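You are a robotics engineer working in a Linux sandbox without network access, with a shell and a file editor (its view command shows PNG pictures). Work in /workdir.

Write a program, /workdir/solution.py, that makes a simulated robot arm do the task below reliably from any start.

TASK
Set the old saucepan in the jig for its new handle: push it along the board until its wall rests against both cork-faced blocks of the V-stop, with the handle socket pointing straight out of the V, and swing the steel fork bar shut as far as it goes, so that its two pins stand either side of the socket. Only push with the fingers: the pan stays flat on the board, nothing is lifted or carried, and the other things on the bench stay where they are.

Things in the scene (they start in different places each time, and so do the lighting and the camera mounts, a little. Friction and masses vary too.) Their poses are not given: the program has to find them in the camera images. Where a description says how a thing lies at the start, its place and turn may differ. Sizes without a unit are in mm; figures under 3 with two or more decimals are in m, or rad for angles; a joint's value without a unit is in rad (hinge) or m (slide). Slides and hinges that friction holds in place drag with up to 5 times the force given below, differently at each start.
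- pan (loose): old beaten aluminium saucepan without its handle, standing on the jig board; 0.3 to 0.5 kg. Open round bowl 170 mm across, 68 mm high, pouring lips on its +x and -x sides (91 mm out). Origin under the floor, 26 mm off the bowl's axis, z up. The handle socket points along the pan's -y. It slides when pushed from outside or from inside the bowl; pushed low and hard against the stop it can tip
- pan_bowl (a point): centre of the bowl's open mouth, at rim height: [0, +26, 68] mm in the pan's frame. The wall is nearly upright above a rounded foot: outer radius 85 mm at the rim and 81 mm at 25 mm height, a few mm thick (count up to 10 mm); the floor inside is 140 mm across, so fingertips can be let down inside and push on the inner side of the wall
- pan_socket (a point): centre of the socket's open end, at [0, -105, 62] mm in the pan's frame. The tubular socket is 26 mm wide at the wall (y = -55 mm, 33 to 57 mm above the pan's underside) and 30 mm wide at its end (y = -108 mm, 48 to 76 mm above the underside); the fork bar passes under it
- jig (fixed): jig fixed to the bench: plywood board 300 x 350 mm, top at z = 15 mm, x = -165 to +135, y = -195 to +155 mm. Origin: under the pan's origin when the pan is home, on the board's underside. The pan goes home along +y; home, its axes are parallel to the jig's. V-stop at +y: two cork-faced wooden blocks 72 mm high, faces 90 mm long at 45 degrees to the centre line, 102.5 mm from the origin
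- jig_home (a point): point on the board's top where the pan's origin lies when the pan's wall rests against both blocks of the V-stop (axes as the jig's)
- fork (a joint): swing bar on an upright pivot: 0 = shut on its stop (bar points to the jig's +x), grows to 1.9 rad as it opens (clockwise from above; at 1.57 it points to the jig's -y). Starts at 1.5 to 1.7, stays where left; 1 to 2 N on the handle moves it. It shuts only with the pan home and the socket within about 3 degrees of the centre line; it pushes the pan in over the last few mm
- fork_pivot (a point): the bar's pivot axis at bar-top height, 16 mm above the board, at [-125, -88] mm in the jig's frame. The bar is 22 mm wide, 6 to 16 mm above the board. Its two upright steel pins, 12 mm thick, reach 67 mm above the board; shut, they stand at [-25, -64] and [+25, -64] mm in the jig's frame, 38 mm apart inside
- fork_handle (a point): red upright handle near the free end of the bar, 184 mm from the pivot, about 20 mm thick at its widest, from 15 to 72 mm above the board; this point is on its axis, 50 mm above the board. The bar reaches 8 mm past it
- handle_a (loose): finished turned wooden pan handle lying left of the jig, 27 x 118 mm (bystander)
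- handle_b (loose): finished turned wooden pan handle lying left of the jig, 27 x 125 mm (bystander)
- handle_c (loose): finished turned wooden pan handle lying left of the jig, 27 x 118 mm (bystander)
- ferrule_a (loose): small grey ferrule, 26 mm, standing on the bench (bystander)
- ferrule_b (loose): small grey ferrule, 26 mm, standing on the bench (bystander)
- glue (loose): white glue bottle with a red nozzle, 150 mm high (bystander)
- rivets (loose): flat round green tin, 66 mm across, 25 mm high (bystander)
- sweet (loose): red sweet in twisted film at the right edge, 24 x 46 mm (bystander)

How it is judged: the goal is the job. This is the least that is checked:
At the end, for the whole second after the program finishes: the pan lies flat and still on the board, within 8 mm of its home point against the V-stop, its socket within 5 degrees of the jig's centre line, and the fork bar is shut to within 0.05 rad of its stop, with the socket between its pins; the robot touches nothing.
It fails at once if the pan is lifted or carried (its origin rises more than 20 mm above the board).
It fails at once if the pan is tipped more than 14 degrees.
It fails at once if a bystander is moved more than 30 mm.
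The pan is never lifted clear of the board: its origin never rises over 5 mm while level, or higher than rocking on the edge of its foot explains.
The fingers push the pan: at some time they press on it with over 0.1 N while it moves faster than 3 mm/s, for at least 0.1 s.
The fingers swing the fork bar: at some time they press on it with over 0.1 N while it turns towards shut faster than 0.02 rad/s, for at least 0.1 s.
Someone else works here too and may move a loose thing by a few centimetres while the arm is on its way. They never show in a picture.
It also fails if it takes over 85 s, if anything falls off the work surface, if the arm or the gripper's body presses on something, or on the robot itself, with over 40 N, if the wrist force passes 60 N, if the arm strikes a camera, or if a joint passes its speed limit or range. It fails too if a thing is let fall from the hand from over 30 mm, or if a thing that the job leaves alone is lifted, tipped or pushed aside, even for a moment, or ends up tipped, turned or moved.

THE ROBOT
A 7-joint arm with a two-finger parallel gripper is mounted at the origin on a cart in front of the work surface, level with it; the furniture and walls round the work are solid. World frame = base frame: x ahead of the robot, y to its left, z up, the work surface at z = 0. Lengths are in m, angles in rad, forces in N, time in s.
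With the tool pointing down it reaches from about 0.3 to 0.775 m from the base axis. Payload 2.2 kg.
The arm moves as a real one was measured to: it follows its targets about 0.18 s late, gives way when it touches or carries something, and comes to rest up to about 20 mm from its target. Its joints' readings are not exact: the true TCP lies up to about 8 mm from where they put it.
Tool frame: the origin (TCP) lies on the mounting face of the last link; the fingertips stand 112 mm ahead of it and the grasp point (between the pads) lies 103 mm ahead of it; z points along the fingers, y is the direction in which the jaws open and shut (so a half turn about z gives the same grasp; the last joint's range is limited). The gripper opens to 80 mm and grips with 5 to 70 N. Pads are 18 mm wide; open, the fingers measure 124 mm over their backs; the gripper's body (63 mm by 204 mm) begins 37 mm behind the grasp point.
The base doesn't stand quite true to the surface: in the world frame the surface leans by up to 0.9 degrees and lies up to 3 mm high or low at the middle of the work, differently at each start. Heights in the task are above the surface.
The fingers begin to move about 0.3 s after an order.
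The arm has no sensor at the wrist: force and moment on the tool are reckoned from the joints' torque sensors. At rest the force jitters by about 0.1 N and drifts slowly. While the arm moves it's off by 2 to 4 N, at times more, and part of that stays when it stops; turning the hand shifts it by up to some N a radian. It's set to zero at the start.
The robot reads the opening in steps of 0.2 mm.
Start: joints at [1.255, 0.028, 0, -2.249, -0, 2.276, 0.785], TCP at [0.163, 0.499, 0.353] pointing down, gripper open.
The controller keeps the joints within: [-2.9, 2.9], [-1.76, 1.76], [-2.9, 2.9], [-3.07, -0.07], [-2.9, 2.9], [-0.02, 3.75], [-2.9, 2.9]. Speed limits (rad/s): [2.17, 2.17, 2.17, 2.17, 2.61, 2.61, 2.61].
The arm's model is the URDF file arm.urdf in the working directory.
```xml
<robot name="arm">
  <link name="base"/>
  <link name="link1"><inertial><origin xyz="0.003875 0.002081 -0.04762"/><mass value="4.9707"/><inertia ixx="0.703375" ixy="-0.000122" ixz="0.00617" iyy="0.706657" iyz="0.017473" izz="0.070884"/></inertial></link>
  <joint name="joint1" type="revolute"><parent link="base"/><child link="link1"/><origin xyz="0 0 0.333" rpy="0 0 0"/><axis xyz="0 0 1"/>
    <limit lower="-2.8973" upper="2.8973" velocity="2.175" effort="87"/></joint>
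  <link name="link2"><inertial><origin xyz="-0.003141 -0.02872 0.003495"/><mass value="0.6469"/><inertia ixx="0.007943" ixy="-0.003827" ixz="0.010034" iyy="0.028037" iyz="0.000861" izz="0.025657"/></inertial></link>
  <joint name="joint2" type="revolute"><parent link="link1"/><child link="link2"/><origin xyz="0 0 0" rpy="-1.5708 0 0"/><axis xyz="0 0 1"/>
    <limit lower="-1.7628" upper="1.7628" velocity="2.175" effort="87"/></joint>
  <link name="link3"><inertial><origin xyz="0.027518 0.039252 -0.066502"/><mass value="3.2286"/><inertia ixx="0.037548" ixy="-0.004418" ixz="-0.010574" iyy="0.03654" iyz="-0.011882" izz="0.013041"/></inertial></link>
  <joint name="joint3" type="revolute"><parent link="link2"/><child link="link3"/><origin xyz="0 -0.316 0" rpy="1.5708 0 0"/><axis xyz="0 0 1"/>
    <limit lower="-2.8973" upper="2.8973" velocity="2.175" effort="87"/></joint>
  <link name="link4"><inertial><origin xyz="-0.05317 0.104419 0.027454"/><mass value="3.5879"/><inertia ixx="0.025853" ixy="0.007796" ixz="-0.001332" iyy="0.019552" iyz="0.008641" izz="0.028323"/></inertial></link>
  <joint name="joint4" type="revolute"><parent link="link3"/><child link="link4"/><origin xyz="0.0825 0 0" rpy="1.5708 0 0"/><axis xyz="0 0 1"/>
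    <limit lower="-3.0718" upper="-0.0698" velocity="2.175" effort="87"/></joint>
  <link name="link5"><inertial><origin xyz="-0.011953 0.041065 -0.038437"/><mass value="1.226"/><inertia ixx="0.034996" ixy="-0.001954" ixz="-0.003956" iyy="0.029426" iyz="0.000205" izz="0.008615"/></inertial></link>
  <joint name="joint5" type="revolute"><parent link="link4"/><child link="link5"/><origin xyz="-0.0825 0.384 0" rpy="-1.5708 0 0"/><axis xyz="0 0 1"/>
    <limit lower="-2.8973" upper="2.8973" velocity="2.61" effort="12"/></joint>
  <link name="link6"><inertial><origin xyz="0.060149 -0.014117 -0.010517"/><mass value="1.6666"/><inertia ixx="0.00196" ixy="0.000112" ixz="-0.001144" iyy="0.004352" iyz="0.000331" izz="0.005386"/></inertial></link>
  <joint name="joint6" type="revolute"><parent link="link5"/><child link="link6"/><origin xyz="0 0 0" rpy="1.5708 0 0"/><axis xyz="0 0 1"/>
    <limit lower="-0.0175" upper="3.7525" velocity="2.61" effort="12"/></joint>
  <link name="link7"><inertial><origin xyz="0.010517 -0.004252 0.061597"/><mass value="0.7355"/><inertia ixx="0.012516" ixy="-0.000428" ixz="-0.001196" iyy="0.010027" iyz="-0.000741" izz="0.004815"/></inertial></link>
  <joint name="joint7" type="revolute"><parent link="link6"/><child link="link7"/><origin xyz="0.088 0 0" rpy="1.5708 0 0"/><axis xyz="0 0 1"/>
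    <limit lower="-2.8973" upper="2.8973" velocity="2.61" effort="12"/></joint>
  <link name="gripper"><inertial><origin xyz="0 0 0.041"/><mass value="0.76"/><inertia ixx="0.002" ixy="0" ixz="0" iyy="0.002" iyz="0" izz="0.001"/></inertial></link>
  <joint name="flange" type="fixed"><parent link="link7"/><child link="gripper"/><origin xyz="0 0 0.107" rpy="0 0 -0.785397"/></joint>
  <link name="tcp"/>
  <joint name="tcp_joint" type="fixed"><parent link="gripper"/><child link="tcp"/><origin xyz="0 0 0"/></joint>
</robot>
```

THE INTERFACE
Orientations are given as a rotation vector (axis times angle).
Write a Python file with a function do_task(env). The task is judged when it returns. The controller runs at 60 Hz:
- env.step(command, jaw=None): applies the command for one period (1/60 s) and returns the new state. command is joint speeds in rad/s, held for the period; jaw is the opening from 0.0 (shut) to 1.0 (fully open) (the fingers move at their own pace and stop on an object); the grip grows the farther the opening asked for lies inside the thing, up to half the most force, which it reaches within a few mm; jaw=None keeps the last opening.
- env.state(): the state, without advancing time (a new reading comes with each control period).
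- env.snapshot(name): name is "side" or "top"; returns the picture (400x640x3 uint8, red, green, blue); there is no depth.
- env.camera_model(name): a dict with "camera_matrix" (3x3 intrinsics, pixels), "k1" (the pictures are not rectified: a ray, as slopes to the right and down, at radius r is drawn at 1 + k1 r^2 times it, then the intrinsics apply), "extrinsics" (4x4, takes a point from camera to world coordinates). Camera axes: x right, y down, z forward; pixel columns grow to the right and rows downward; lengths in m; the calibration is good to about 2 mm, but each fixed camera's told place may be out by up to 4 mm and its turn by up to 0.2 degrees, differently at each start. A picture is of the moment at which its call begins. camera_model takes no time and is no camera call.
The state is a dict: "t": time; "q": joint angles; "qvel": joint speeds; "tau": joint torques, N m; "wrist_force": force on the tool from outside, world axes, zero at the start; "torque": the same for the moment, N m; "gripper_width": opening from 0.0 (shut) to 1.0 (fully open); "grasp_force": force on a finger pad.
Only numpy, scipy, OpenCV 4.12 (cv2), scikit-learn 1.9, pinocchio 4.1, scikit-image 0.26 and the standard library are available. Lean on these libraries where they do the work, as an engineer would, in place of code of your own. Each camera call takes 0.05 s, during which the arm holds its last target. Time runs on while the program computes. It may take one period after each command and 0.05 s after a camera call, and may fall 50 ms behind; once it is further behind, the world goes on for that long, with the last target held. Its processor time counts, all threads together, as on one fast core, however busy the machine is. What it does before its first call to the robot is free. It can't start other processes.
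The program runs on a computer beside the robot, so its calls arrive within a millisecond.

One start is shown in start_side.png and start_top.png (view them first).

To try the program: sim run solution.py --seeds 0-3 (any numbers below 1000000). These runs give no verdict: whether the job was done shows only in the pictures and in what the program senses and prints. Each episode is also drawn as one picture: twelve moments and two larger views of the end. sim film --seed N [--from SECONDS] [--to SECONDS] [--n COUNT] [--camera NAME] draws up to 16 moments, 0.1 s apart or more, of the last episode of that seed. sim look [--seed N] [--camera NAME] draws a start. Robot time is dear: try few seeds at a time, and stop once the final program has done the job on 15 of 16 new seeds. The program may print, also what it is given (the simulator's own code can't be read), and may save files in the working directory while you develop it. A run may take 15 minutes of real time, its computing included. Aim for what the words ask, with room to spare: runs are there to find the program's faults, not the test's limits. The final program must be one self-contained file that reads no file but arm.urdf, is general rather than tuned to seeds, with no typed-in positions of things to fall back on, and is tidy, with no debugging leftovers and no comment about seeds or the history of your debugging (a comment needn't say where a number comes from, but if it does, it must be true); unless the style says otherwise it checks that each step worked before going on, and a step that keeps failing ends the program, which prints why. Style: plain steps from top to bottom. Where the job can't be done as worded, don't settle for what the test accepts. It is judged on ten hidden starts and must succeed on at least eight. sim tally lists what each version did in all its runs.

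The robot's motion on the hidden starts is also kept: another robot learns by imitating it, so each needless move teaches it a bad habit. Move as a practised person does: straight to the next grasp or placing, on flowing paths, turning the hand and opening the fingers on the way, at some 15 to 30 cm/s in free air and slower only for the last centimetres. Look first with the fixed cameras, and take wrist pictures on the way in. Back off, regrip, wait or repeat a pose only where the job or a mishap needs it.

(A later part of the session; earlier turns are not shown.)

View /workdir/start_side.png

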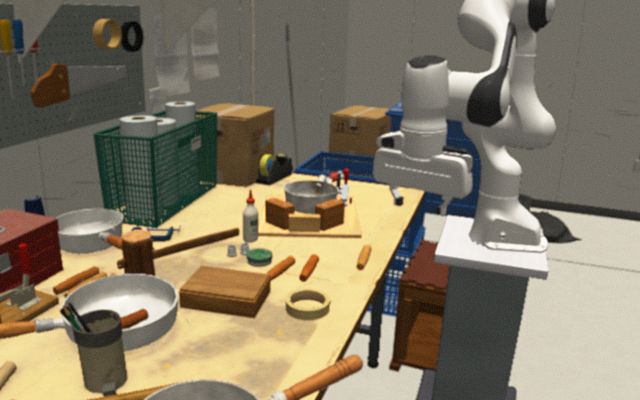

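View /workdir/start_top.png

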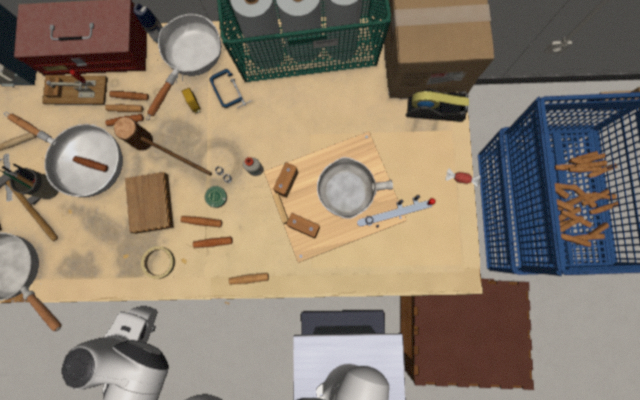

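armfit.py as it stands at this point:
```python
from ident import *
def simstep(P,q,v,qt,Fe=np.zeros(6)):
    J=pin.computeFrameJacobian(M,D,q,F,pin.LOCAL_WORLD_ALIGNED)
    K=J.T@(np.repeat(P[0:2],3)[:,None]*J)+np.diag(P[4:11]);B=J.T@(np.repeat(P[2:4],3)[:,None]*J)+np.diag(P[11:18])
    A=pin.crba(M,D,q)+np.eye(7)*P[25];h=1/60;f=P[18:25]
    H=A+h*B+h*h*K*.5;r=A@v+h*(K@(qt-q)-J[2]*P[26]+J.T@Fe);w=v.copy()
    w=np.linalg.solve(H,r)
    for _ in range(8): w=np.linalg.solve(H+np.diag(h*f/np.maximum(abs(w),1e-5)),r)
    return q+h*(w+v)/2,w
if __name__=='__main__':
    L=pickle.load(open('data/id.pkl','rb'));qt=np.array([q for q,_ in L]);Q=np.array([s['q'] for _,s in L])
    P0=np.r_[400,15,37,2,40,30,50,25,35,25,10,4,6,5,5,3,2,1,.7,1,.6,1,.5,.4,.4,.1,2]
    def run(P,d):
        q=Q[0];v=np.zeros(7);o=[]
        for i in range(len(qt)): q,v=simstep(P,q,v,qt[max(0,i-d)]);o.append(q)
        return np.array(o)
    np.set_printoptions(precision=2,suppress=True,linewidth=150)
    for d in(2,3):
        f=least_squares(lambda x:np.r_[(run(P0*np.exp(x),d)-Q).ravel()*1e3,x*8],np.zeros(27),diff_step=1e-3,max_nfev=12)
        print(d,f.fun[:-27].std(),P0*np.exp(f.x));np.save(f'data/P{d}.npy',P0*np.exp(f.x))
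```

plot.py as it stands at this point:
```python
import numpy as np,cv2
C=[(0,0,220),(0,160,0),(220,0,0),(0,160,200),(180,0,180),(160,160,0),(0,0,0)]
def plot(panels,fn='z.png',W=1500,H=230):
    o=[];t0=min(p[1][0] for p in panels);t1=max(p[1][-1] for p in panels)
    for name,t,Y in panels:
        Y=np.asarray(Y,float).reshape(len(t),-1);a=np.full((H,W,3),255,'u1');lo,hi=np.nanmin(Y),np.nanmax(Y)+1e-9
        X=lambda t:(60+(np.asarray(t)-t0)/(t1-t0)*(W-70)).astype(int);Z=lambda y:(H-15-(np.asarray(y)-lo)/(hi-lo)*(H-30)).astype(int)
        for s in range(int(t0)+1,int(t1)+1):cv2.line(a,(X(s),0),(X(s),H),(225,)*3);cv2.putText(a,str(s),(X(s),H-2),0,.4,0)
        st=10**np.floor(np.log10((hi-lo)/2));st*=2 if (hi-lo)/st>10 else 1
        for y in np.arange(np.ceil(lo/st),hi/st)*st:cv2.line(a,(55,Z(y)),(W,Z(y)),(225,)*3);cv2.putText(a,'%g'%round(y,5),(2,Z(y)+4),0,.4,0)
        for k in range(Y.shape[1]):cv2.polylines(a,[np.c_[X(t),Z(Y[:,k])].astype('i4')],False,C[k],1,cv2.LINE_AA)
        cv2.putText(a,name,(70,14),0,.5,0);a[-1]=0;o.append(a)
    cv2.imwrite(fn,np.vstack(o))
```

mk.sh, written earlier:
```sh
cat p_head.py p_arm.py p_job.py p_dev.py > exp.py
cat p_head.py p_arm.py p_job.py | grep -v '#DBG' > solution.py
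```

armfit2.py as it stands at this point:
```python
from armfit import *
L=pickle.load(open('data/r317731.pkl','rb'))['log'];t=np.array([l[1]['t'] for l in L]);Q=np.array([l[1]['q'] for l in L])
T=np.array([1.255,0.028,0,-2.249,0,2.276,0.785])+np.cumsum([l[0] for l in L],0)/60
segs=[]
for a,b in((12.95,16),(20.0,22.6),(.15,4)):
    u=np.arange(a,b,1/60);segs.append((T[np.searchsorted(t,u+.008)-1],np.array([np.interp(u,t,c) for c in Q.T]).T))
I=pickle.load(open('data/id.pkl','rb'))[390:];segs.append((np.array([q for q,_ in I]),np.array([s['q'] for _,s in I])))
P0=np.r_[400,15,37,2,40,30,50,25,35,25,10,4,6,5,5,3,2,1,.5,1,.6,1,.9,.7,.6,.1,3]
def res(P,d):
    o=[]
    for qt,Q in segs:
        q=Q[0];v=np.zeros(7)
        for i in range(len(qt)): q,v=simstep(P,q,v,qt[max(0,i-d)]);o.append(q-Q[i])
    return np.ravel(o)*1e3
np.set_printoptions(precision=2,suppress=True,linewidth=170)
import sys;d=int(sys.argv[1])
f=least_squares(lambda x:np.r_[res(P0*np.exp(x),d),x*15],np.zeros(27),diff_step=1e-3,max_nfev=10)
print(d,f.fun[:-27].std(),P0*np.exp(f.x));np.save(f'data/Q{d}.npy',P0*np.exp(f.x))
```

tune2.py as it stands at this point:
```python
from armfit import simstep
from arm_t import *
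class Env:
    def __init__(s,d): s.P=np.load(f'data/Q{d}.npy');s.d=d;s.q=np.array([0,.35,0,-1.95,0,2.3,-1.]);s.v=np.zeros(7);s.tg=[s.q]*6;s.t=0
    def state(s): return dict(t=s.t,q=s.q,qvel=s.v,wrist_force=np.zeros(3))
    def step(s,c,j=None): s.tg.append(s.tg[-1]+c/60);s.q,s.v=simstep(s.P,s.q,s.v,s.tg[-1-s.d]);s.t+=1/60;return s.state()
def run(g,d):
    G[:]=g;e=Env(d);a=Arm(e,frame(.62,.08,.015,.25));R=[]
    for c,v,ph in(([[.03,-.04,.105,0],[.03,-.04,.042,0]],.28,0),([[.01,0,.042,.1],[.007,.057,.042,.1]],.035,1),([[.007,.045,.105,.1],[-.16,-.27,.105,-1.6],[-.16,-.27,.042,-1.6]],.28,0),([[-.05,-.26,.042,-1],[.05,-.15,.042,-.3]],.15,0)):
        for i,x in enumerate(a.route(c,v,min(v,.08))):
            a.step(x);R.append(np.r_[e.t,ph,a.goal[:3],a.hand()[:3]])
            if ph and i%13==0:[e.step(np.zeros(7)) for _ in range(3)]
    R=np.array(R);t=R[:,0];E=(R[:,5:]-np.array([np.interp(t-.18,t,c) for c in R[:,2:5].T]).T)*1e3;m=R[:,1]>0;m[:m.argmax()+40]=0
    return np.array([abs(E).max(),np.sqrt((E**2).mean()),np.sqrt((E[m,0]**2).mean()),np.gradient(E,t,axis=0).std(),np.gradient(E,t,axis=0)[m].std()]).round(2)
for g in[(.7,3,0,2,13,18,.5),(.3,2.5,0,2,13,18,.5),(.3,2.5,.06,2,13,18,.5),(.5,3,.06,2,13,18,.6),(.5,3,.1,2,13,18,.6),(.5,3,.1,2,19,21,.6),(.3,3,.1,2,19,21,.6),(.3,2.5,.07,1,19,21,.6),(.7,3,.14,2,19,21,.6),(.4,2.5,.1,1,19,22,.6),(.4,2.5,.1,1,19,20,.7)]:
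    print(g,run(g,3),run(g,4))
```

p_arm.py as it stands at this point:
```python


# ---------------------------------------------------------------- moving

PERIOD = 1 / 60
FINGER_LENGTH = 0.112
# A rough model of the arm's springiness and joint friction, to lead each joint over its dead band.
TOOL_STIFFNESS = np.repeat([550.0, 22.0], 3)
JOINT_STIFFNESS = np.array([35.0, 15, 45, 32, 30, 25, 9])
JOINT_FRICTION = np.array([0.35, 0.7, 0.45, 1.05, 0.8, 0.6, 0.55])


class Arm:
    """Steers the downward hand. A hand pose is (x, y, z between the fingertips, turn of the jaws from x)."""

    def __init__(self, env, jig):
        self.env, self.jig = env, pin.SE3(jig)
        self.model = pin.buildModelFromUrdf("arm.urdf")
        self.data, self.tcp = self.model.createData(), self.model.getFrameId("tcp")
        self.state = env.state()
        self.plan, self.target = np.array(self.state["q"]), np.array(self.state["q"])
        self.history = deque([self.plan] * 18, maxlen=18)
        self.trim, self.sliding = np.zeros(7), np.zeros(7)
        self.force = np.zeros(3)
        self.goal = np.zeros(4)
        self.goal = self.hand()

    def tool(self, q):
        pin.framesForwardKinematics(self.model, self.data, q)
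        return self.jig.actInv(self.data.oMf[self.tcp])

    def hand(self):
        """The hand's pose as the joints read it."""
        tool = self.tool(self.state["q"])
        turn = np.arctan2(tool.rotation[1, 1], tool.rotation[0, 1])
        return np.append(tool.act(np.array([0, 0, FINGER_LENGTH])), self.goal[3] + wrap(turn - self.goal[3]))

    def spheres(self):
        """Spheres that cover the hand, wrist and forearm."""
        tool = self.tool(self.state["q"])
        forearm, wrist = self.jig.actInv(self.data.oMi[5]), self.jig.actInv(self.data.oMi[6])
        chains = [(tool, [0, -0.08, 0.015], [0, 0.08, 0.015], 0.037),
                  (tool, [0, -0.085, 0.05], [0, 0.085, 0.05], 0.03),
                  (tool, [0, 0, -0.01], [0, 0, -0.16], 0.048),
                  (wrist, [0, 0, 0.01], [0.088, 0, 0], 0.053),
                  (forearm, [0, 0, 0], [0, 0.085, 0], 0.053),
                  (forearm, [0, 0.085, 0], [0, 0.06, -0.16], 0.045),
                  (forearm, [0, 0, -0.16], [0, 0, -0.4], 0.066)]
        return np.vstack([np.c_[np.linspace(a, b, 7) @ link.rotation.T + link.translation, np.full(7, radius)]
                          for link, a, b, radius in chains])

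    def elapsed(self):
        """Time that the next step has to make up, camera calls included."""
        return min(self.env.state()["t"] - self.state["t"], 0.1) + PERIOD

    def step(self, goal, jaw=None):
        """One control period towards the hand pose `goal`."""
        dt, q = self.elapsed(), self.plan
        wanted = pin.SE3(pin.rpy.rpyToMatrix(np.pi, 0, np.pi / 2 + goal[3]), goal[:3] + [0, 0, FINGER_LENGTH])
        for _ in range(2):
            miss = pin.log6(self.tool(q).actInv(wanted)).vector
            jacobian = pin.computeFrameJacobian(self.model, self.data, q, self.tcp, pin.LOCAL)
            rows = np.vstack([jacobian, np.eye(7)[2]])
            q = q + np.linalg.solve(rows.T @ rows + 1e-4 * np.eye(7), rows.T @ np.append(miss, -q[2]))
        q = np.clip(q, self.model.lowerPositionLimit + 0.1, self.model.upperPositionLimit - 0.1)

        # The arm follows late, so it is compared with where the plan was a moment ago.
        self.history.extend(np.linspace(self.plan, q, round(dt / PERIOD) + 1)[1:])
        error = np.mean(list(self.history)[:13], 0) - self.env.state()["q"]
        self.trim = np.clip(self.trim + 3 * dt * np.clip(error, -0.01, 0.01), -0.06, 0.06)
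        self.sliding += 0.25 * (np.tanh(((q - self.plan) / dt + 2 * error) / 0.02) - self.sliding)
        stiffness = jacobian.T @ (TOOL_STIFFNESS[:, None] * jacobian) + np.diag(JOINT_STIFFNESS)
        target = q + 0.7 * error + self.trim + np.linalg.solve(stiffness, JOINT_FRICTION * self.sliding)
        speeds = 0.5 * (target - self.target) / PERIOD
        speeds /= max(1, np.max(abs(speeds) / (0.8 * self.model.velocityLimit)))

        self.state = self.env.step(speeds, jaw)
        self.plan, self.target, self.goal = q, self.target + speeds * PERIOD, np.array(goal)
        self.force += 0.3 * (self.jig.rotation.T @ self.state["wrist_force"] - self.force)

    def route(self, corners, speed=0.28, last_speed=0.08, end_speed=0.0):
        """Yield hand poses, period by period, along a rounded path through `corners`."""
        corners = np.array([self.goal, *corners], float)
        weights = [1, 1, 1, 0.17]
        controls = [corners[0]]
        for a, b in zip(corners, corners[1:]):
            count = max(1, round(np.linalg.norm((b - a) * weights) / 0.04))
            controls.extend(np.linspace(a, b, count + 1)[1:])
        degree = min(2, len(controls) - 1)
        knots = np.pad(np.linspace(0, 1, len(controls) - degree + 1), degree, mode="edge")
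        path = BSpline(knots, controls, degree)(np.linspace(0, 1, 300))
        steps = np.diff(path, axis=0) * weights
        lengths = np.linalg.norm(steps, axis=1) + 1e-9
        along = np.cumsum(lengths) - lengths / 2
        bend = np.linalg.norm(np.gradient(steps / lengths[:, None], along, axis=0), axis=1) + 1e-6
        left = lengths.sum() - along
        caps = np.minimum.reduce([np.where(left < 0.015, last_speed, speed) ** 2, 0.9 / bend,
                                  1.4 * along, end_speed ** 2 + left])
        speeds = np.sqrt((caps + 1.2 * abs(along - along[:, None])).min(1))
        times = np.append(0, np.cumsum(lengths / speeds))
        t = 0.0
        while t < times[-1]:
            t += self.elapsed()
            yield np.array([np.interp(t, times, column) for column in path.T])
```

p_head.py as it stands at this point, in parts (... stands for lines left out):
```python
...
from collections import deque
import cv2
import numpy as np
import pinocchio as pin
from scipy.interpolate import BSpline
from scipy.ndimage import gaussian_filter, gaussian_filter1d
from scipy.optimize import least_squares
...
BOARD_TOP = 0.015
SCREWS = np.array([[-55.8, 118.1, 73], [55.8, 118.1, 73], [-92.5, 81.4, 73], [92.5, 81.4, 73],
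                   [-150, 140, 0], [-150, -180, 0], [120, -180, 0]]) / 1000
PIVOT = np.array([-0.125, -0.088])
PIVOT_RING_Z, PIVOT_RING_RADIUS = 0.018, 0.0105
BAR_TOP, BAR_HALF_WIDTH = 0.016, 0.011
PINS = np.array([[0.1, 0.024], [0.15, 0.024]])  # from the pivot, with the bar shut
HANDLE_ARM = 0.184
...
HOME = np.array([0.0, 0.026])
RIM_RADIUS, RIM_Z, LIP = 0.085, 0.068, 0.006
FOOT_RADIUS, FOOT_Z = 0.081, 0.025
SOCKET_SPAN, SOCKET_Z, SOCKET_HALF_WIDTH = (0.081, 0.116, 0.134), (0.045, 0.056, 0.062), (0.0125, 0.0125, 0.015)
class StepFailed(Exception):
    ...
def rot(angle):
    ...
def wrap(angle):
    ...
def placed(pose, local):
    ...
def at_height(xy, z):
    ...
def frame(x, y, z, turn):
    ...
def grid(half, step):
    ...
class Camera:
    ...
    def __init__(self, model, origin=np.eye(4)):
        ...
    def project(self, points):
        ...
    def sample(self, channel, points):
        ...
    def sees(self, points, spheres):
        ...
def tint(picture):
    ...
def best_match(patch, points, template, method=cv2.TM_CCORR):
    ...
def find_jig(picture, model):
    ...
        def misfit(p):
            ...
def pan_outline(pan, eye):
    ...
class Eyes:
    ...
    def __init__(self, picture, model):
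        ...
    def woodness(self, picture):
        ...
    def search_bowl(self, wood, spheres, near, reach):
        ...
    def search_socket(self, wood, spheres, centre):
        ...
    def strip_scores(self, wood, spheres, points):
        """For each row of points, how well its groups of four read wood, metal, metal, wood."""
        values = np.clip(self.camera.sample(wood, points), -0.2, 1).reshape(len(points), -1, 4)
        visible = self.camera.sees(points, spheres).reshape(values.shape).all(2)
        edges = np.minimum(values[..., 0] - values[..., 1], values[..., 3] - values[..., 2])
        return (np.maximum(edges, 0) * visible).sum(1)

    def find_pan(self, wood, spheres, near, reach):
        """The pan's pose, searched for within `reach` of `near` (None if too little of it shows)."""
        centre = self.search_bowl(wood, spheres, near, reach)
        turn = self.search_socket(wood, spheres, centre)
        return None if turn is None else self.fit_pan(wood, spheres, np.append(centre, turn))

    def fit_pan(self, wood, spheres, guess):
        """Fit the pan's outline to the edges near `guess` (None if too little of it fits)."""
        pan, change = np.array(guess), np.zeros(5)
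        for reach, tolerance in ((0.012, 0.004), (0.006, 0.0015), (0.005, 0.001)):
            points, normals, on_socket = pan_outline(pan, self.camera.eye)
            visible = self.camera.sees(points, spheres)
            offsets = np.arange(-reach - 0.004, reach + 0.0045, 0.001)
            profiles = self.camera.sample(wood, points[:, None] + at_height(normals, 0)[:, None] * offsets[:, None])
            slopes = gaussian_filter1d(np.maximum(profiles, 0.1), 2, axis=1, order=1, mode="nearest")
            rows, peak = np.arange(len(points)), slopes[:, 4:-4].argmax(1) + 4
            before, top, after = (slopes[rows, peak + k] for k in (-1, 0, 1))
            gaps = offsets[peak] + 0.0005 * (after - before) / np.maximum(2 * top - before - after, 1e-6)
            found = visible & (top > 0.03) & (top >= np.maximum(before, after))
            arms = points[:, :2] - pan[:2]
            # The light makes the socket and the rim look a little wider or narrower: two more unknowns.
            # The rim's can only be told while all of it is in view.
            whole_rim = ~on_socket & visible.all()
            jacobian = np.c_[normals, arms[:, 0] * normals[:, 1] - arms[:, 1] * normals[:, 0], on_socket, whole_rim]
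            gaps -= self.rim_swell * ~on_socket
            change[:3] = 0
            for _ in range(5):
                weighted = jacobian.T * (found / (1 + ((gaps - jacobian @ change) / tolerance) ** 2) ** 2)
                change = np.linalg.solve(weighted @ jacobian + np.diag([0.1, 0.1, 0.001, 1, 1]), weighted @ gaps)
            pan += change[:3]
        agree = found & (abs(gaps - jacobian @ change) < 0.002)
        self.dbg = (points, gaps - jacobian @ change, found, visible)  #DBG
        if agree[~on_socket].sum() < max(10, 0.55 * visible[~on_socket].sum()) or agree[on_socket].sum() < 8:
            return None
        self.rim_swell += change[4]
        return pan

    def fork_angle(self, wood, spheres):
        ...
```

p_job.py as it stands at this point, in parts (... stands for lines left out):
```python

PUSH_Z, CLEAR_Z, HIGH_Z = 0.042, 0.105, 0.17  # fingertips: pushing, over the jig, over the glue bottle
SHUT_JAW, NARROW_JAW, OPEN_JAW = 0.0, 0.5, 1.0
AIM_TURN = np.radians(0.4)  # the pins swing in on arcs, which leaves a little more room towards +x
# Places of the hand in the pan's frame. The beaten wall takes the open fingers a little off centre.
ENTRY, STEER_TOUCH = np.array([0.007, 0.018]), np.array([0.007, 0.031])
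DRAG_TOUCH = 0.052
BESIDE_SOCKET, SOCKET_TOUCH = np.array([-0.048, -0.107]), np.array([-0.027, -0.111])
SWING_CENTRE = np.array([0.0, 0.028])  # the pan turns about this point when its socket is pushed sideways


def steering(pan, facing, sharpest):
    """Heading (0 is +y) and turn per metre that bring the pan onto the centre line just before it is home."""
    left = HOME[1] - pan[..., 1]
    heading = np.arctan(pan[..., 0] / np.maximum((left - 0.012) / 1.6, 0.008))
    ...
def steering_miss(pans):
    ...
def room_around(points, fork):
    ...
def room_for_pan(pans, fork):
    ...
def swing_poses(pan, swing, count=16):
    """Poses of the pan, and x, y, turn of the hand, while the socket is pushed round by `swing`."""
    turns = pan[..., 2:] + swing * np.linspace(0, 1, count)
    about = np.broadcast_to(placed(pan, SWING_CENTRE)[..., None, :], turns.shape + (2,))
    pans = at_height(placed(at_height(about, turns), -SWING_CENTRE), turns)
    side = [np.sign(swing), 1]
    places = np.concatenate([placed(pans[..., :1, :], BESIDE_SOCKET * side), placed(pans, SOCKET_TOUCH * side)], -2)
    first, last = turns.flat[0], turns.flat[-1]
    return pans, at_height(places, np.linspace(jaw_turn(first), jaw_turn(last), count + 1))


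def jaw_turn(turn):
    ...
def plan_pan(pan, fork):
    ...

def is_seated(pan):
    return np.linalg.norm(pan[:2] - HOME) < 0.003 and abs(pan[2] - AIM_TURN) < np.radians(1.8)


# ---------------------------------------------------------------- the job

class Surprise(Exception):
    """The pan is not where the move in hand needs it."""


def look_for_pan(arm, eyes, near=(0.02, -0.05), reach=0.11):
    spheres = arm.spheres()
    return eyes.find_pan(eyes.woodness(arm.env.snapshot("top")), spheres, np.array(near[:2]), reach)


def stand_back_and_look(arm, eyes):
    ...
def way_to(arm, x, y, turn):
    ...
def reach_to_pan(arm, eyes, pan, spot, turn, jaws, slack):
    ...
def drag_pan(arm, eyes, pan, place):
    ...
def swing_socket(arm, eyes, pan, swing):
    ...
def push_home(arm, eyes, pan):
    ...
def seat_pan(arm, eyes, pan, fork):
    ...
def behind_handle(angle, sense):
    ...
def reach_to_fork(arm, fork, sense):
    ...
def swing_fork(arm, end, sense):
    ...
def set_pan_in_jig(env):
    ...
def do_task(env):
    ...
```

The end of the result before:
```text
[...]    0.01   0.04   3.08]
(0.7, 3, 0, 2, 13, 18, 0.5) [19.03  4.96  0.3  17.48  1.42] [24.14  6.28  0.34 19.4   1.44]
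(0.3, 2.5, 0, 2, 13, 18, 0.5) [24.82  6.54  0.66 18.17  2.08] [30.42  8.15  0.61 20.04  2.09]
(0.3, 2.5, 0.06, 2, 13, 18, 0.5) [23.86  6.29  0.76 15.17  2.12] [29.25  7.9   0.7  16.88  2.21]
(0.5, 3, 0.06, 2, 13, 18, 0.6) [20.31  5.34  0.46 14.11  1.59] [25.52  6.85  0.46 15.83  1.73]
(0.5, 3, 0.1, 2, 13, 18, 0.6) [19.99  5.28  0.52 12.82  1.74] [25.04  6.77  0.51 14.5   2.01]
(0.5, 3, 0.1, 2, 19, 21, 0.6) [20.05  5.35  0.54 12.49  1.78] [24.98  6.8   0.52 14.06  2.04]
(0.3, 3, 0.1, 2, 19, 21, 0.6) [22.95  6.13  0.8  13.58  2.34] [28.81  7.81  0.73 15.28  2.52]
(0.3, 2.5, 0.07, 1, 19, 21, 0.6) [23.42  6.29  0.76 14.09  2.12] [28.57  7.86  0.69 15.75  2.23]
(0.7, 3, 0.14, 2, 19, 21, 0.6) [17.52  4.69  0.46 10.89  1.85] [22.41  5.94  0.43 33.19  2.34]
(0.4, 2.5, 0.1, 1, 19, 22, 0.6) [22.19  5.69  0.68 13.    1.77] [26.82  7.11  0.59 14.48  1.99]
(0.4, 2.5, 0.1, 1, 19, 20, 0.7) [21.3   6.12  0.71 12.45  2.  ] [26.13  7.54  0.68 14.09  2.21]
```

```bash
cd /workdir; python - <<'E'
from armfit import *
from plot import plot
L=pickle.load(open('data/r317731.pkl','rb'))['log'];t=np.array([l[1]['t'] for l in L]);Q=np.array([l[1]['q'] for l in L]);V=np.array([l[1]['qvel'] for l in L])
T=np.array([1.255,0.028,0,-2.249,0,2.276,0.785])+np.cumsum([l[0] for l in L],0)/60
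u=np.arange(t[0],t[-1],1/60);qt=T[np.searchsorted(t,u+.008)-1];P=np.load('data/P3.npy');q=Q[0];v=V[0]*0;o=[]
for i in range(len(u)): q,v=simstep(P,q,v,qt[max(0,i-3)]);o.append(q)
plot([('T-Q-.18v',t,T-Q-.18*V),('model err',u,np.array(o)-np.array([np.interp(u,t,c) for c in Q.T]).T)],H=330)
E
```

View /workdir/z.png

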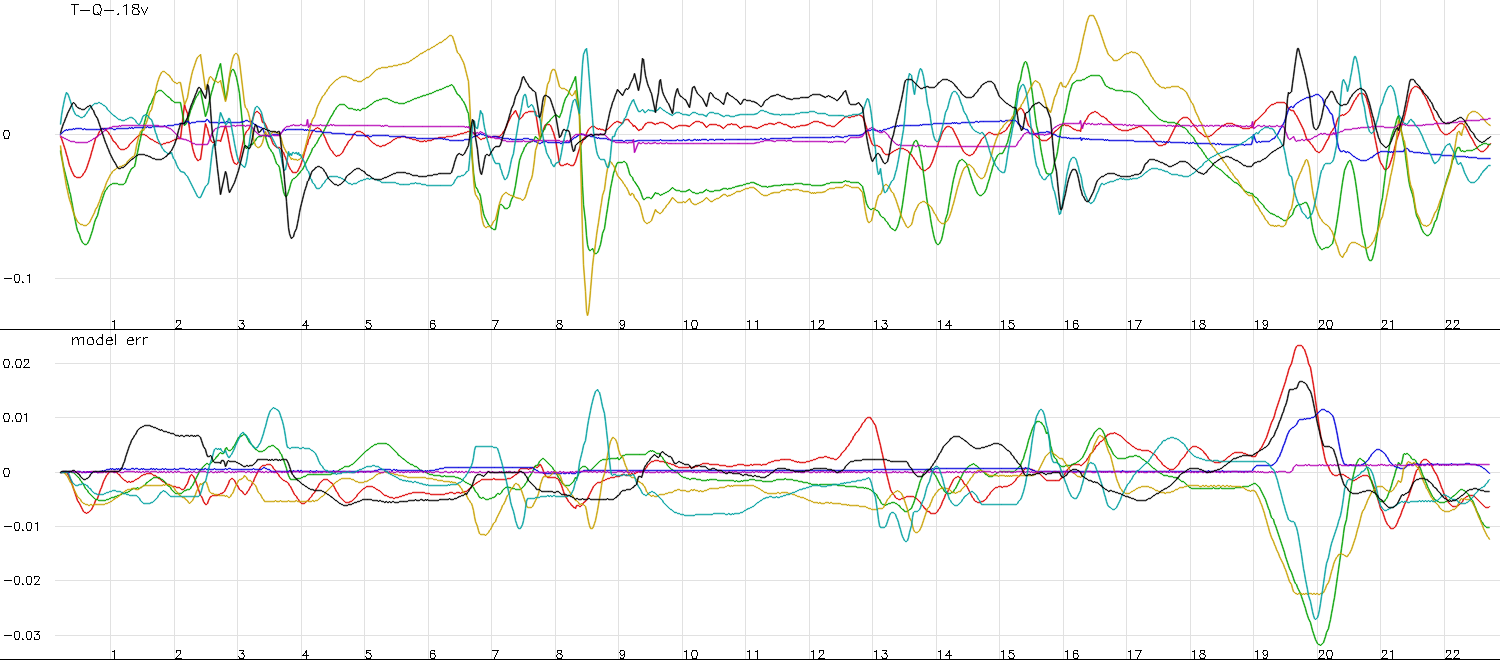

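```bash
cd /workdir; sed -i 's/((12.95,16),(20.0,22.6),(.15,4))/((13.05,16),(t[0],9.1))/' armfit2.py; for d in 2 3 4; do OMP_NUM_THREADS=1 python armfit2.py $d & done; wait; sed -i 's/run(g,3),run(g,4)/run(g,2),run(g,3)/' tune2.py; OMP_NUM_THREADS=1 python tune2.py
```

```text
4 1.8383752068646795 [572.07  31.25  60.01   4.24  25.71   2.69  28.06  39.33  39.36  26.08  11.25   2.68   2.16   6.2    7.77   2.28   1.96   1.13   0.98   0.94   0.82   1.57   1.42   0.8
   0.85   0.11   4.94]
3 1.9153174860253985 [524.57  28.77  62.04   4.37  20.3    2.84  31.93  34.39  37.5   25.1   12.92   2.67   2.05   7.48   7.56   2.43   2.2    1.65   0.83   0.86   0.74   1.38   1.34   0.75
   0.82   0.19   4.54]
2 2.1253742388836723 [480.28  26.14  64.02   4.42  18.22   3.17  40.54  29.74  36.68  23.67  13.9    2.57   1.93  10.15   7.19   2.54   2.31   2.06   0.85   0.77   0.75   1.21   1.27   0.7
   0.77   0.27   4.14]
(0.7, 3, 0, 2, 13, 18, 0.5) [ 9.65  2.11  0.16 12.05  1.41] [ 9.42  2.19  0.17 12.98  1.71]
(0.3, 2.5, 0, 2, 13, 18, 0.5) [11.03  2.46  0.44 11.85  1.89] [10.9   2.49  0.44 12.19  1.92]
(0.3, 2.5, 0.06, 2, 13, 18, 0.5) [8.99 2.14 0.94 9.26 2.09] [8.66 2.15 1.09 9.24 2.15]
(0.5, 3, 0.06, 2, 13, 18, 0.6) [8.56 1.9  0.47 8.92 1.55] [8.12 1.9  0.59 8.92 1.63]
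(0.5, 3, 0.1, 2, 13, 18, 0.6) [7.77 1.77 0.75 7.78 1.78] [7.36 1.78 0.87 7.66 1.94]
(0.5, 3, 0.1, 2, 19, 21, 0.6) [7.5  1.76 0.67 7.64 1.76] [6.98 1.75 0.8  7.27 1.91]
(0.3, 3, 0.1, 2, 19, 21, 0.6) [8.31 1.94 1.   7.98 2.28] [7.86 1.93 1.13 7.62 2.42]
(0.3, 2.5, 0.07, 1, 19, 21, 0.6) [8.78 2.04 0.87 8.36 2.06] [8.36 2.04 1.02 8.1  2.13]
(0.7, 3, 0.14, 2, 19, 21, 0.6) [6.27 1.55 0.68 6.84 1.62] [6.23 1.55 0.78 6.4  1.94]
(0.4, 2.5, 0.1, 1, 19, 22, 0.6) [7.34 1.58 1.04 7.95 1.79] [6.85 1.55 1.19 7.57 1.95]
(0.4, 2.5, 0.1, 1, 19, 20, 0.7) [8.91 2.49 0.82 7.4  1.99] [8.5  2.5  0.94 7.01 2.12]
```

```bash
cd /workdir; python - <<'E'
def rep(s,a,b):
    assert a in s,a
    return s.replace(a,b)
s=open('p_arm.py').read()
s=rep(s,'''        error = np.mean(list(self.history)[:13], 0) - self.env.state()["q"]
''','''        now, past = self.env.state(), np.array(self.history)[:19]
        error = past.mean(0) - now["q"]
        speed_error = (past[-1] - past[0]) / (18 * PERIOD) - now["qvel"]
''')
s=rep(s,"        target = q + 0.7 * error + self.trim + np.linalg.solve(stiffness, JOINT_FRICTION * self.sliding)","        lead = np.linalg.solve(stiffness, JOINT_FRICTION * self.sliding)\n        target = q + 0.6 * error + 0.09 * speed_error + self.trim + lead")
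s=rep(s,"* 18, maxlen=18","* 22, maxlen=22");s=rep(s,"speeds = 0.5 *","speeds = 0.6 *")
s=rep(s,"        self.force = np.zeros(3)\n","        self.force = np.zeros(3)\n        self.release = np.zeros(2)  # the short move that takes the fingers off what they last pushed\n")
s=rep(s,"        self.force += 0.3","        self.release = np.zeros(2)\n        self.force += 0.3")
s=rep(s,", end_speed=0.0","");s=rep(s,"0.9 / bend,\n                                  1.4 * along, end_speed ** 2 + left])","0.7 / bend,\n                                  1.2 * along, left])")
s=rep(s,"caps + 1.2 * abs","caps + abs")
open('p_arm.py','w').write(s)

s=open('p_head.py').read()
a=s.index("    def find_pan");b=s.index("        pan, change = np.array(guess)")
s=s[:a]+'''    def find_pan(self, wood, spheres, near=(0.0, -0.04), reach=0.12, hidden_turn=None):
        """The pan's pose (None if too little of it shows). By default the whole board is searched.

        With `hidden_turn`, the rim alone will do, and that turn is assumed if the socket does not show.
        """
        centre = self.search_bowl(wood, spheres, np.array(near[:2]), reach)
        turn = self.search_socket(wood, spheres, centre)
        pan = None if turn is None else self.fit_pan(wood, spheres, np.append(centre, turn), True)
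        if pan is None and hidden_turn is not None:
            pan = self.fit_pan(wood, spheres, np.append(centre, hidden_turn), False)
        return pan

    def fit_pan(self, wood, spheres, guess, with_socket):
        """Fit the pan's outline to the edges near `guess` (None if too little of it fits)."""
        restraint = np.diag([0.1, 0.1, 0.001 if with_socket else 1000, 1, 1])
'''+s[b:]
s=rep(s,"np.diag([0.1, 0.1, 0.001, 1, 1])","restraint")
s=rep(s,"            visible = self.camera.sees(points, spheres)\n            offsets","            visible = self.camera.sees(points, spheres) & (with_socket | ~on_socket)\n            offsets")
s=rep(s,"        if agree[~on_socket].sum() < max(10, 0.55 * visible[~on_socket].sum()) or agree[on_socket].sum() < 8:\n","        rim_needed = max(10 if with_socket else 22, 0.55 * visible[~on_socket].sum())\n        if agree[~on_socket].sum() < rim_needed or (with_socket and agree[on_socket].sum() < 8):\n")
open('p_head.py','w').write(s)

s=open('p_job.py').read()
s=rep(s,"np.array([-0.048, -0.107]), np.array([-0.027, -0.111])","np.array([-0.05, -0.106]), np.array([-0.033, -0.111])")
s=rep(s,"np.array([0.0, 0.028])","np.array([0.004, 0.008])")
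s=rep(s,'''    about = np.broadcast_to(placed(pan, SWING_CENTRE)[..., None, :], turns.shape + (2,))
    pans = at_height(placed(at_height(about, turns), -SWING_CENTRE), turns)
    side = [np.sign(swing), 1]
''','''    side = [np.sign(swing), 1]
    about = np.broadcast_to(placed(pan, SWING_CENTRE * side)[..., None, :], turns.shape + (2,))
    pans = at_height(placed(at_height(about, turns), -SWING_CENTRE * side), turns)
''')
s=s[:s.index("def look_for_pan")]+'''def look(arm, eyes):
    """A top picture as Eyes wants it, and the spheres that hide part of it."""
    spheres = arm.spheres()
    return eyes.woodness(arm.env.snapshot("top")), spheres


def way_up(arm):
    """Corners of a path that takes the fingers off their work and above the jig, if they are down."""
    _, _, z, turn = arm.goal
    if z > CLEAR_Z - 0.01:
        return []
    free = arm.goal[:2] + arm.release
    return ([[*free, z + 0.004, turn]] if arm.release.any() else []) + [[*free, CLEAR_Z, turn]]


def way_to(arm, x, y, turn):
    """Corners of a path that goes over everything and lets the fingers down at x, y."""
    corners, back = way_up(arm), arm.goal[:2] - [x, y]
    if arm.goal[2] > HIGH_Z and np.linalg.norm(back) > 0.2:
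        corners.append([*([x, y] + 0.09 * back / np.linalg.norm(back)), HIGH_Z, turn])
    return corners + [[x, y, CLEAR_Z, turn], [x, y, PUSH_Z, turn]]


def stand_back_and_look(arm, eyes, views, hidden_turn=None):
    """Lift the hand to the first of `views` that lets the camera see the pan and the bar; returns both."""
    for view in views:
        for goal in arm.route(way_up(arm) + [[*view, arm.goal[3]]], last_speed=0.2):
            arm.step(goal)
        sight = look(arm, eyes)
        pan, fork = eyes.find_pan(*sight, hidden_turn=hidden_turn), eyes.fork_angle(*sight)
        dbg(arm, "stand back", pan, fork)  #DBG
        if pan is not None and fork is not None:
            return pan, fork
    raise StepFailed("the pan or the fork bar cannot be seen")


def reach_to_pan(arm, eyes, pan, spot, turn, jaws, slack):
    """Let the fingers down at `spot` in the pan's frame, following the pan by eye by up to `slack`.

    `jaws` are the openings on the way and on arrival. Returns the pan's pose as last seen.
    """
    place, seen, next_look, free_force = placed(pan, spot), pan, 0, arm.force[2]
    wanted, easing, shift = np.zeros((3, 4))
    in_bowl = arm.goal[2] < PUSH_Z + 0.001 and max(np.linalg.norm(arm.goal[:2] - pan[:2]), np.linalg.norm(spot)) < 0.07
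    for goal in arm.route([[*place, PUSH_Z, turn]] if in_bowl else way_to(arm, *place, turn)):
        away = np.linalg.norm(goal[:2] - place)
        arriving = away < 0.02 and goal[2] < CLEAR_Z - 0.015
        easing += 0.15 * (wanted - easing)
        shift += 0.15 * (easing - shift)
        arm.step(goal + shift, jaws[1] if arriving else jaws[0])
        if not arriving:
            free_force = arm.force[2]
        elif arm.force[2] - free_force > 7:
            dbg(arm, "BUMP")  #DBG
            for lifted in arm.route(way_up(arm)):
                arm.step(lifted, jaws[0])
            raise Surprise
        if away < 0.16 and goal[2] > RIM_Z and arm.state["t"] > next_look:
            next_look = arm.state["t"] + 0.3
            found = eyes.find_pan(*look(arm, eyes), seen, 0.06, hidden_turn=seen[2])
            dbg(arm, "reach", found)  #DBG
            seen = seen if found is None else found
            wanted = np.array([*(placed(seen, spot) - place), 0, np.clip(wrap(seen[2] - pan[2]), -0.2, 0.2)])
            if np.linalg.norm(wanted[:2]) > slack:
                raise Surprise
    return seen


def drag_pan(arm, eyes, pan, place):
    """Slide the pan to `place` without turning it, pushing on the inside of its wall."""
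    way = (place - pan[:2]) / np.linalg.norm(place - pan[:2])
    turn = jaw_turn(np.arctan2(-way[0], way[1]))
    reach_to_pan(arm, eyes, pan, rot(-pan[2]) @ way * 0.02, turn, (NARROW_JAW, NARROW_JAW), 0.01)
    for goal in arm.route([[*(place + DRAG_TOUCH * way), PUSH_Z, turn]], 0.08):
        arm.step(goal)
    arm.release = -0.01 * way
    return np.append(place, pan[2])


def swing_socket(arm, eyes, pan, swing):
    """Turn the pan by pushing its socket round with the shut fingers."""
    spot, turn = BESIDE_SOCKET * [np.sign(swing), 1], jaw_turn(pan[2])
    seen = reach_to_pan(arm, eyes, pan, spot, turn, (SHUT_JAW, SHUT_JAW), 0.015)
    pans, hands = swing_poses(seen, swing - wrap(seen[2] - pan[2]), arm.goal[3])
    for goal in arm.route(np.insert(hands[1:], 2, PUSH_Z, axis=1), 0.19, 0.12):
        arm.step(goal)
    arm.release = rot(pans[-1, 2]) @ [-0.008 * np.sign(swing), 0]
    return np.append(pans[-1, :2], wrap(pans[-1, 2]))


def push_home(arm, eyes, pan):
    """Push the pan into the V with both open fingers inside its wall, steering by eye. Returns its pose."""
    pan = reach_to_pan(arm, eyes, pan, ENTRY, pan[2], (NARROW_JAW, OPEN_JAW), 0.07)
    if steering_miss([pan])[0] > 0.015:
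        raise Surprise
    offset = np.append(-STEER_TOUCH, pan[2] - arm.goal[3])  # the pan's pose in the hand's frame
    take_up = STEER_TOUCH[1] - ENTRY[1]
    seen_at = arm.state["t"]
    next_look, motion, free_force = seen_at + 0.55, np.zeros(3), arm.force.copy()
    while True:
        if arm.state["t"] > next_look:
            next_look, hand = arm.state["t"] + 0.25, arm.hand()
            found = eyes.find_pan(*look(arm, eyes), placed(hand[[0, 1, 3]], offset), 0.03)
            if found is not None:
                offset = np.append((found[:2] - hand[:2]) @ rot(hand[3]), found[2] - hand[3])
                seen_at = arm.state["t"]
            dbg(arm, "push", found, offset, list(map(float, (arm.force - free_force).round(1))))  #DBG
        facing = arm.goal[3]
        pan = np.append(placed(arm.goal[[0, 1, 3]], offset), facing + offset[2])
        left = HOME[1] - pan[1]
        if left - abs(pan[0]) < -0.003:  # aimed this far into the cork, the arm presses with a few newtons
            break
        if arm.state["t"] - seen_at > 1.5 or abs(facing) > 1.3 or np.linalg.norm(arm.force - free_force) > 15:
            arm.release = rot(facing) @ [0, -0.014]
            raise Surprise
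        dt, speed = arm.elapsed(), np.clip(1.5 * left, 0.014, 0.055)
        heading, bend = (facing, 0) if take_up > 0 else steering(pan, facing, 20)
        motion += min(1, 12 * dt) * (speed * np.array([-np.sin(heading), np.cos(heading), bend]) - motion)
        take_up -= np.linalg.norm(motion[:2]) * dt
        facing += motion[2] * dt
        arm.step(np.array([*(pan[:2] + motion[:2] * dt - rot(facing) @ offset[:2]), PUSH_Z, facing]), OPEN_JAW)
    for _ in range(9):  # the arm is about this far behind its target
        arm.step(arm.goal)
    found = eyes.find_pan(*look(arm, eyes), HOME, 0.03)
    dbg(arm, "seated", found, list(map(float, (arm.force - free_force).round(1))))  #DBG
    arm.release = rot(facing) @ [0, -0.014]
    if found is None:
        raise Surprise
    return found


def seat_pan(arm, eyes, pan, fork):
    """Bring the pan against both blocks with its socket on the centre line."""
    for _ in range(5):
        try:
            place, swing = plan_pan(pan, fork)
            dbg(arm, "plan", pan, place if place is None else list(map(float, place.round(3))), round(swing * 57.3), fork)  #DBG
            if place is not None:
                pan = drag_pan(arm, eyes, pan, place)
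            if swing:
                pan = swing_socket(arm, eyes, pan, swing)
                dbg(arm, "predicted", pan)  #DBG
            pan = push_home(arm, eyes, pan)
        except Surprise:
            pan = eyes.find_pan(*look(arm, eyes))
            dbg(arm, "SURPRISE", pan)  #DBG
            if pan is None:
                pan, fork = stand_back_and_look(arm, eyes, [FAR_VIEW])
        if is_seated(pan):
            return pan
    raise StepFailed("the pan would not settle straight in the V")


def at_handle(angle, sense):
    """Hand pose whose finger sides touch the handle at bar angle `angle`; sense is SHUT or OPEN."""
    return np.array([*placed([*PIVOT, -angle], (HANDLE_ARM, -0.019 * sense)), PUSH_Z, -angle])


def reach_to_fork(arm, fork, sense):
    x, y, _, turn = at_handle(fork + 0.09 * sense, sense)
    for goal in arm.route(way_to(arm, x, y, turn)):
        arm.step(goal, SHUT_JAW)


def swing_fork(arm, end, sense):
    """Push the handle along its arc to the bar angle `end`, or until the bar stops."""
    start = angle = -arm.goal[3]
    speed, drag, free_force = 0, 0, arm.force.copy()
    while (angle - end) * sense > 0:
        dt, left = arm.elapsed(), abs(angle - end) * HANDLE_ARM
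        # Slowly on meeting the handle, while the pins pass the socket, and at the stop.
        limit = np.interp(left, [0.014, 0.035, 0.09, 0.13], [0.025, 0.07, 0.08, 0.17])
        speed = min(speed + 0.4 * dt, limit, 0.07 if abs(angle - start) < 0.11 else limit)
        angle -= sense * speed * dt / HANDLE_ARM
        arm.step(at_handle(angle, sense))
        push = (free_force - arm.force)[:2] @ rot(-angle) @ [0, sense]
        behind = (-arm.hand()[3] - angle) * 0  #DBG
        if left > 0.025:
            drag += 0.1 * (push - drag)
        if push > 20 or (left < 0.025 and push > drag + 5):
            break
    dbg(arm, "fork", round(angle, 3), round(drag, 1), round(push, 1))  #DBG
    arm.release = rot(-angle) @ [0, -0.024 * sense]


def set_pan_in_jig(env):
    # Look before moving.
    picture = env.snapshot("top").astype(np.float32)
    eyes = Eyes(picture, env.camera_model("top"))
    arm = Arm(env, eyes.jig)
    sight = eyes.woodness(picture), arm.spheres()
    pan, fork = eyes.find_pan(*sight), eyes.fork_angle(*sight)
    if pan is None or fork is None:
        raise StepFailed("the pan or the fork bar was not found in the top picture")

    for _ in range(3):
        # Seat the pan. A bar that jammed on the socket in an earlier try has to be opened first.
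        if fork > NEARLY_SHUT and not is_seated(pan):
            if fork < 1.2:
                reach_to_fork(arm, fork, OPEN)
                fork = 1.55
                swing_fork(arm, fork, OPEN)
            pan = seat_pan(arm, eyes, pan, fork)

        # From behind the handle the whole pan shows: make sure it is still home, then shut the bar.
        reach_to_fork(arm, fork, SHUT)
        found = eyes.find_pan(*look(arm, eyes))
        dbg(arm, "before fork", found)  #DBG
        pan = pan if found is None else found
        if fork > NEARLY_SHUT and not is_seated(pan, leeway=1.3):
            continue
        swing_fork(arm, -0.06, SHUT)

        # Take the hand away and check the result.
        pan, fork = stand_back_and_look(arm, eyes, [NEAR_VIEW, FAR_VIEW], hidden_turn=pan[2])
        if fork < 0.025 and is_seated(pan, leeway=1.8):
            return
    raise StepFailed("the fork bar would not shut round the socket")


def do_task(env):
    try:
        set_pan_in_jig(env)
        print("Done: the pan is in the V and the fork bar is shut.")
    except StepFailed as reason:
        print("Stopped:", reason)
'''
s=rep(s,"        behind = (-arm.hand()[3] - angle) * 0  #DBG\n","")
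s=rep(s,"class Surprise",'''NEAR_VIEW, FAR_VIEW = (0.02, 0.11, 0.13), (-0.05, 0.27, 0.2)  # the hand there bares the bar; the whole board
SHUT, OPEN = 1, -1
NEARLY_SHUT = 0.15  # the bar only gets this far with the socket between its pins


class Surprise''')
open('p_job.py','w').write(s)
E
sh mk.sh; sim run exp.py --seeds 9,34,37,14 | tee out.txt | grep -v drawn
```

```text
seed 9: ran (4.41 s, 0.14 s of it while the program computed)
  peaks (forces smoothed over 0.04 s; joint_speed as a share of its limit): {'wrist_N': 1.66, 'joint_speed': 0.41}
  printed:
    0.13 plan [ -1.6 -83.8 174.1] None -174 1.5050000000000017
    1.66 reach [ -1.5 -83.7 174.1]
    1.98 reach [ -1.5 -83.7 174.1]
    2.29 reach [ -1.5 -83.8 174.2]
    2.61 reach [ -1.5 -83.8 174.2]
    Traceback (most recent call last):
      File "/workdir/exp.py", line 737, in do_task
        try: _do(r)
             ~~~^^^
      File "/workdir/exp.py", line 717, in do_task
        set_pan_in_jig(env)
        ~~~~~~~~~~~~~~^^^^^
      File "/workdir/exp.py", line 697, in set_pan_in_jig
        pan = seat_pan(arm, eyes, pan, fork)
      File "/workdir/exp.py", line 636, in seat_pan
        pan = swing_socket(arm, eyes, pan, swing)
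      File "/workdir/exp.py", line 579, in swing_socket
        pans, hands = swing_poses(seen, swing - wrap(seen[2] - pan[2]), arm.goal[3])
                      ~~~~~~~~~~~^^^^^^^^^^^^^^^^^^^^^^^^^^^^^^^^^^^^^^^^^^^^^^^^^^^
      File "/workdir/exp.py", line 442, in swing_poses
        turns = pan[..., 2:] + swing * np.linspace(0, 1, count)
                                       ~~~~~~~~~~~^^^^^^^^^^^^^
    TypeError: 'numpy.float64' object cannot be interpreted as an integer
    
    log 320807
seed 34: ran (7.8 s, 0.15 s of it while the program computed)
  peaks (forces smoothed over 0.04 s; joint_speed as a share of its limit): {'wrist_N': 1.67, 'joint_speed': 0.47}
  printed:
    0.13 plan [   2.1  -49.8 -171.4] [0.015, -0.07] 171 1.6000000000000016
    2.18 reach [   2.   -49.7 -171.4]
    2.50 reach [   2.   -49.8 -171.4]
    2.82 reach [   2.4  -49.9 -171.4]
    3.13 reach None
    4.73 reach None
    5.05 reach None
    5.37 reach None
    5.68 reach [  17.6  -63.8 -171.4]
    6.00 reach [  17.4  -63.9 -171.4]
    Traceback (most recent call last):
      File "/workdir/exp.py", line 737, in do_task
        try: _do(r)
             ~~~^^^
      File "/workdir/exp.py", line 717, in do_task
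        set_pan_in_jig(env)
        ~~~~~~~~~~~~~~^^^^^
      File "/workdir/exp.py", line 697, in set_pan_in_jig
        pan = seat_pan(arm, eyes, pan, fork)
      File "/workdir/exp.py", line 636, in seat_pan
        pan = swing_socket(arm, eyes, pan, swing)
      File "/workdir/exp.py", line 579, in swing_socket
        pans, hands = swing_poses(seen, swing - wrap(seen[2] - pan[2]), arm.goal[3])
                      ~~~~~~~~~~~^^^^^^^^^^^^^^^^^^^^^^^^^^^^^^^^^^^^^^^^^^^^^^^^^^^
      File "/workdir/exp.py", line 442, in swing_poses
        turns = pan[..., 2:] + swing * np.linspace(0, 1, count)
                                       ~~~~~~~~~~~^^^^^^^^^^^^^
    TypeError: 'numpy.float64' object cannot be interpreted as an integer
    
    log 344831
seed 37: ran (8.51 s, 0.14 s of it while the program computed)
  peaks (forces smoothed over 0.04 s; joint_speed as a share of its limit): {'wrist_N': 1.76, 'joint_speed': 0.72}
  printed:
    0.14 plan [  -0.8  -63.8 -123.5] [0.015, -0.055] 123 1.5350000000000015
    2.29 reach [  -0.7  -63.8 -123.5]
    2.61 reach [  -0.7  -63.7 -123.5]
    2.91 reach [  -0.9  -63.7 -123.5]
    3.23 reach None
    4.74 reach [  16.2  -60.3 -123.5]
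    5.06 reach [  16.2  -60.5 -123.5]
    5.38 reach [  15.9  -60.4 -123.5]
    5.69 reach [  16.   -60.4 -123.5]
    6.01 reach [  16.   -60.4 -123.5]
    6.33 reach [  15.8  -60.5 -123.5]
    6.64 reach [  15.4  -60.8 -123.5]
    Traceback (most recent call last):
      File "/workdir/exp.py", line 737, in do_task
        try: _do(r)
             ~~~^^^
      File "/workdir/exp.py", line 717, in do_task
        set_pan_in_jig(env)
        ~~~~~~~~~~~~~~^^^^^
      File "/workdir/exp.py", line 697, in set_pan_in_jig
        pan = seat_pan(arm, eyes, pan, fork)
      File "/workdir/exp.py", line 636, in seat_pan
        pan = swing_socket(arm, eyes, pan, swing)
      File "/workdir/exp.py", line 579, in swing_socket
        pans, hands = swing_poses(seen, swing - wrap(seen[2] - pan[2]), arm.goal[3])
                      ~~~~~~~~~~~^^^^^^^^^^^^^^^^^^^^^^^^^^^^^^^^^^^^^^^^^^^^^^^^^^^
      File "/workdir/exp.py", line 442, in swing_poses
        turns = pan[..., 2:] + swing * np.linspace(0, 1, count)
                                       ~~~~~~~~~~~^^^^^^^^^^^^^
    TypeError: 'numpy.float64' object cannot be interpreted as an integer
    
    log 342718
seed 14: ran (10.92 s, 0.09 s of it while the program computed)
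  peaks (forces smoothed over 0.04 s; joint_speed as a share of its limit): {'wrist_N': 3.39, 'joint_speed': 0.53}
  printed:
    0.14 plan [ 30.8 -41.6 -34. ] None 0 1.5950000000000015
    2.11 reach [ 30.6 -41.5 -33.9]
    2.41 reach [ 30.6 -41.7 -33.9]
    2.73 reach [ 30.6 -41.7 -33.9]
    3.04 reach [ 30.4 -41.5 -33.8]
    3.98 push [ 30.7 -33.9 -38. ] [-11.9 -27.4  -6.4] [-0.9, -2.6, -0.8]
    4.24 push [ 32.4 -21.5 -26.9] [-11.8 -27.1  -8.9] [0.9, -2.9, 1.7]
    4.51 push [ 27.1  -7.  -13. ] [-10.5 -26.4 -11.3] [1.9, -2.6, 0.2]
    4.78 push [17.9  1.3 -4.3] [-10.  -27.6 -13.4] [2.1, -1.6, -1.3]
    5.04 push [ 9.7  7.  -0.9] [ -9.1 -27.8 -13.6] [2.2, -1.9, -0.9]
    5.31 push [ 3.9 12.8 -0.5] [ -9.3 -28.1 -14. ] [2.2, -2.5, -0.9]
    5.58 push [ 1.7 17.3  0.1] [ -9.3 -27.8 -13.8] [1.4, -4.0, -0.9]
    5.84 push [ 1.2 20.2  0.4] [ -9.4 -28.1 -13.8] [1.0, -4.5, -0.7]
    6.11 push [ 1.2 24.   0.4] [ -9.1 -28.1 -14.1] [0.7, -5.0, 0.3]
    6.36 seated [ 0.6 26.   0.5] [0.5, -5.8, 0.7]
    9.47 before fork [ 0.4 26.5  0.6]
    Traceback (most recent call last):
      File "/workdir/exp.py", line 737, in do_task
        try: _do(r)
             ~~~^^^
      File "/workdir/exp.py", line 717, in do_task
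        set_pan_in_jig(env)
        ~~~~~~~~~~~~~~^^^^^
      File "/workdir/exp.py", line 704, in set_pan_in_jig
        if fork > NEARLY_SHUT and not is_seated(pan, leeway=1.3):
                                      ~~~~~~~~~^^^^^^^^^^^^^^^^^
    TypeError: is_seated() got an unexpected keyword argument 'leeway'
    
    log 303031
4 run
```

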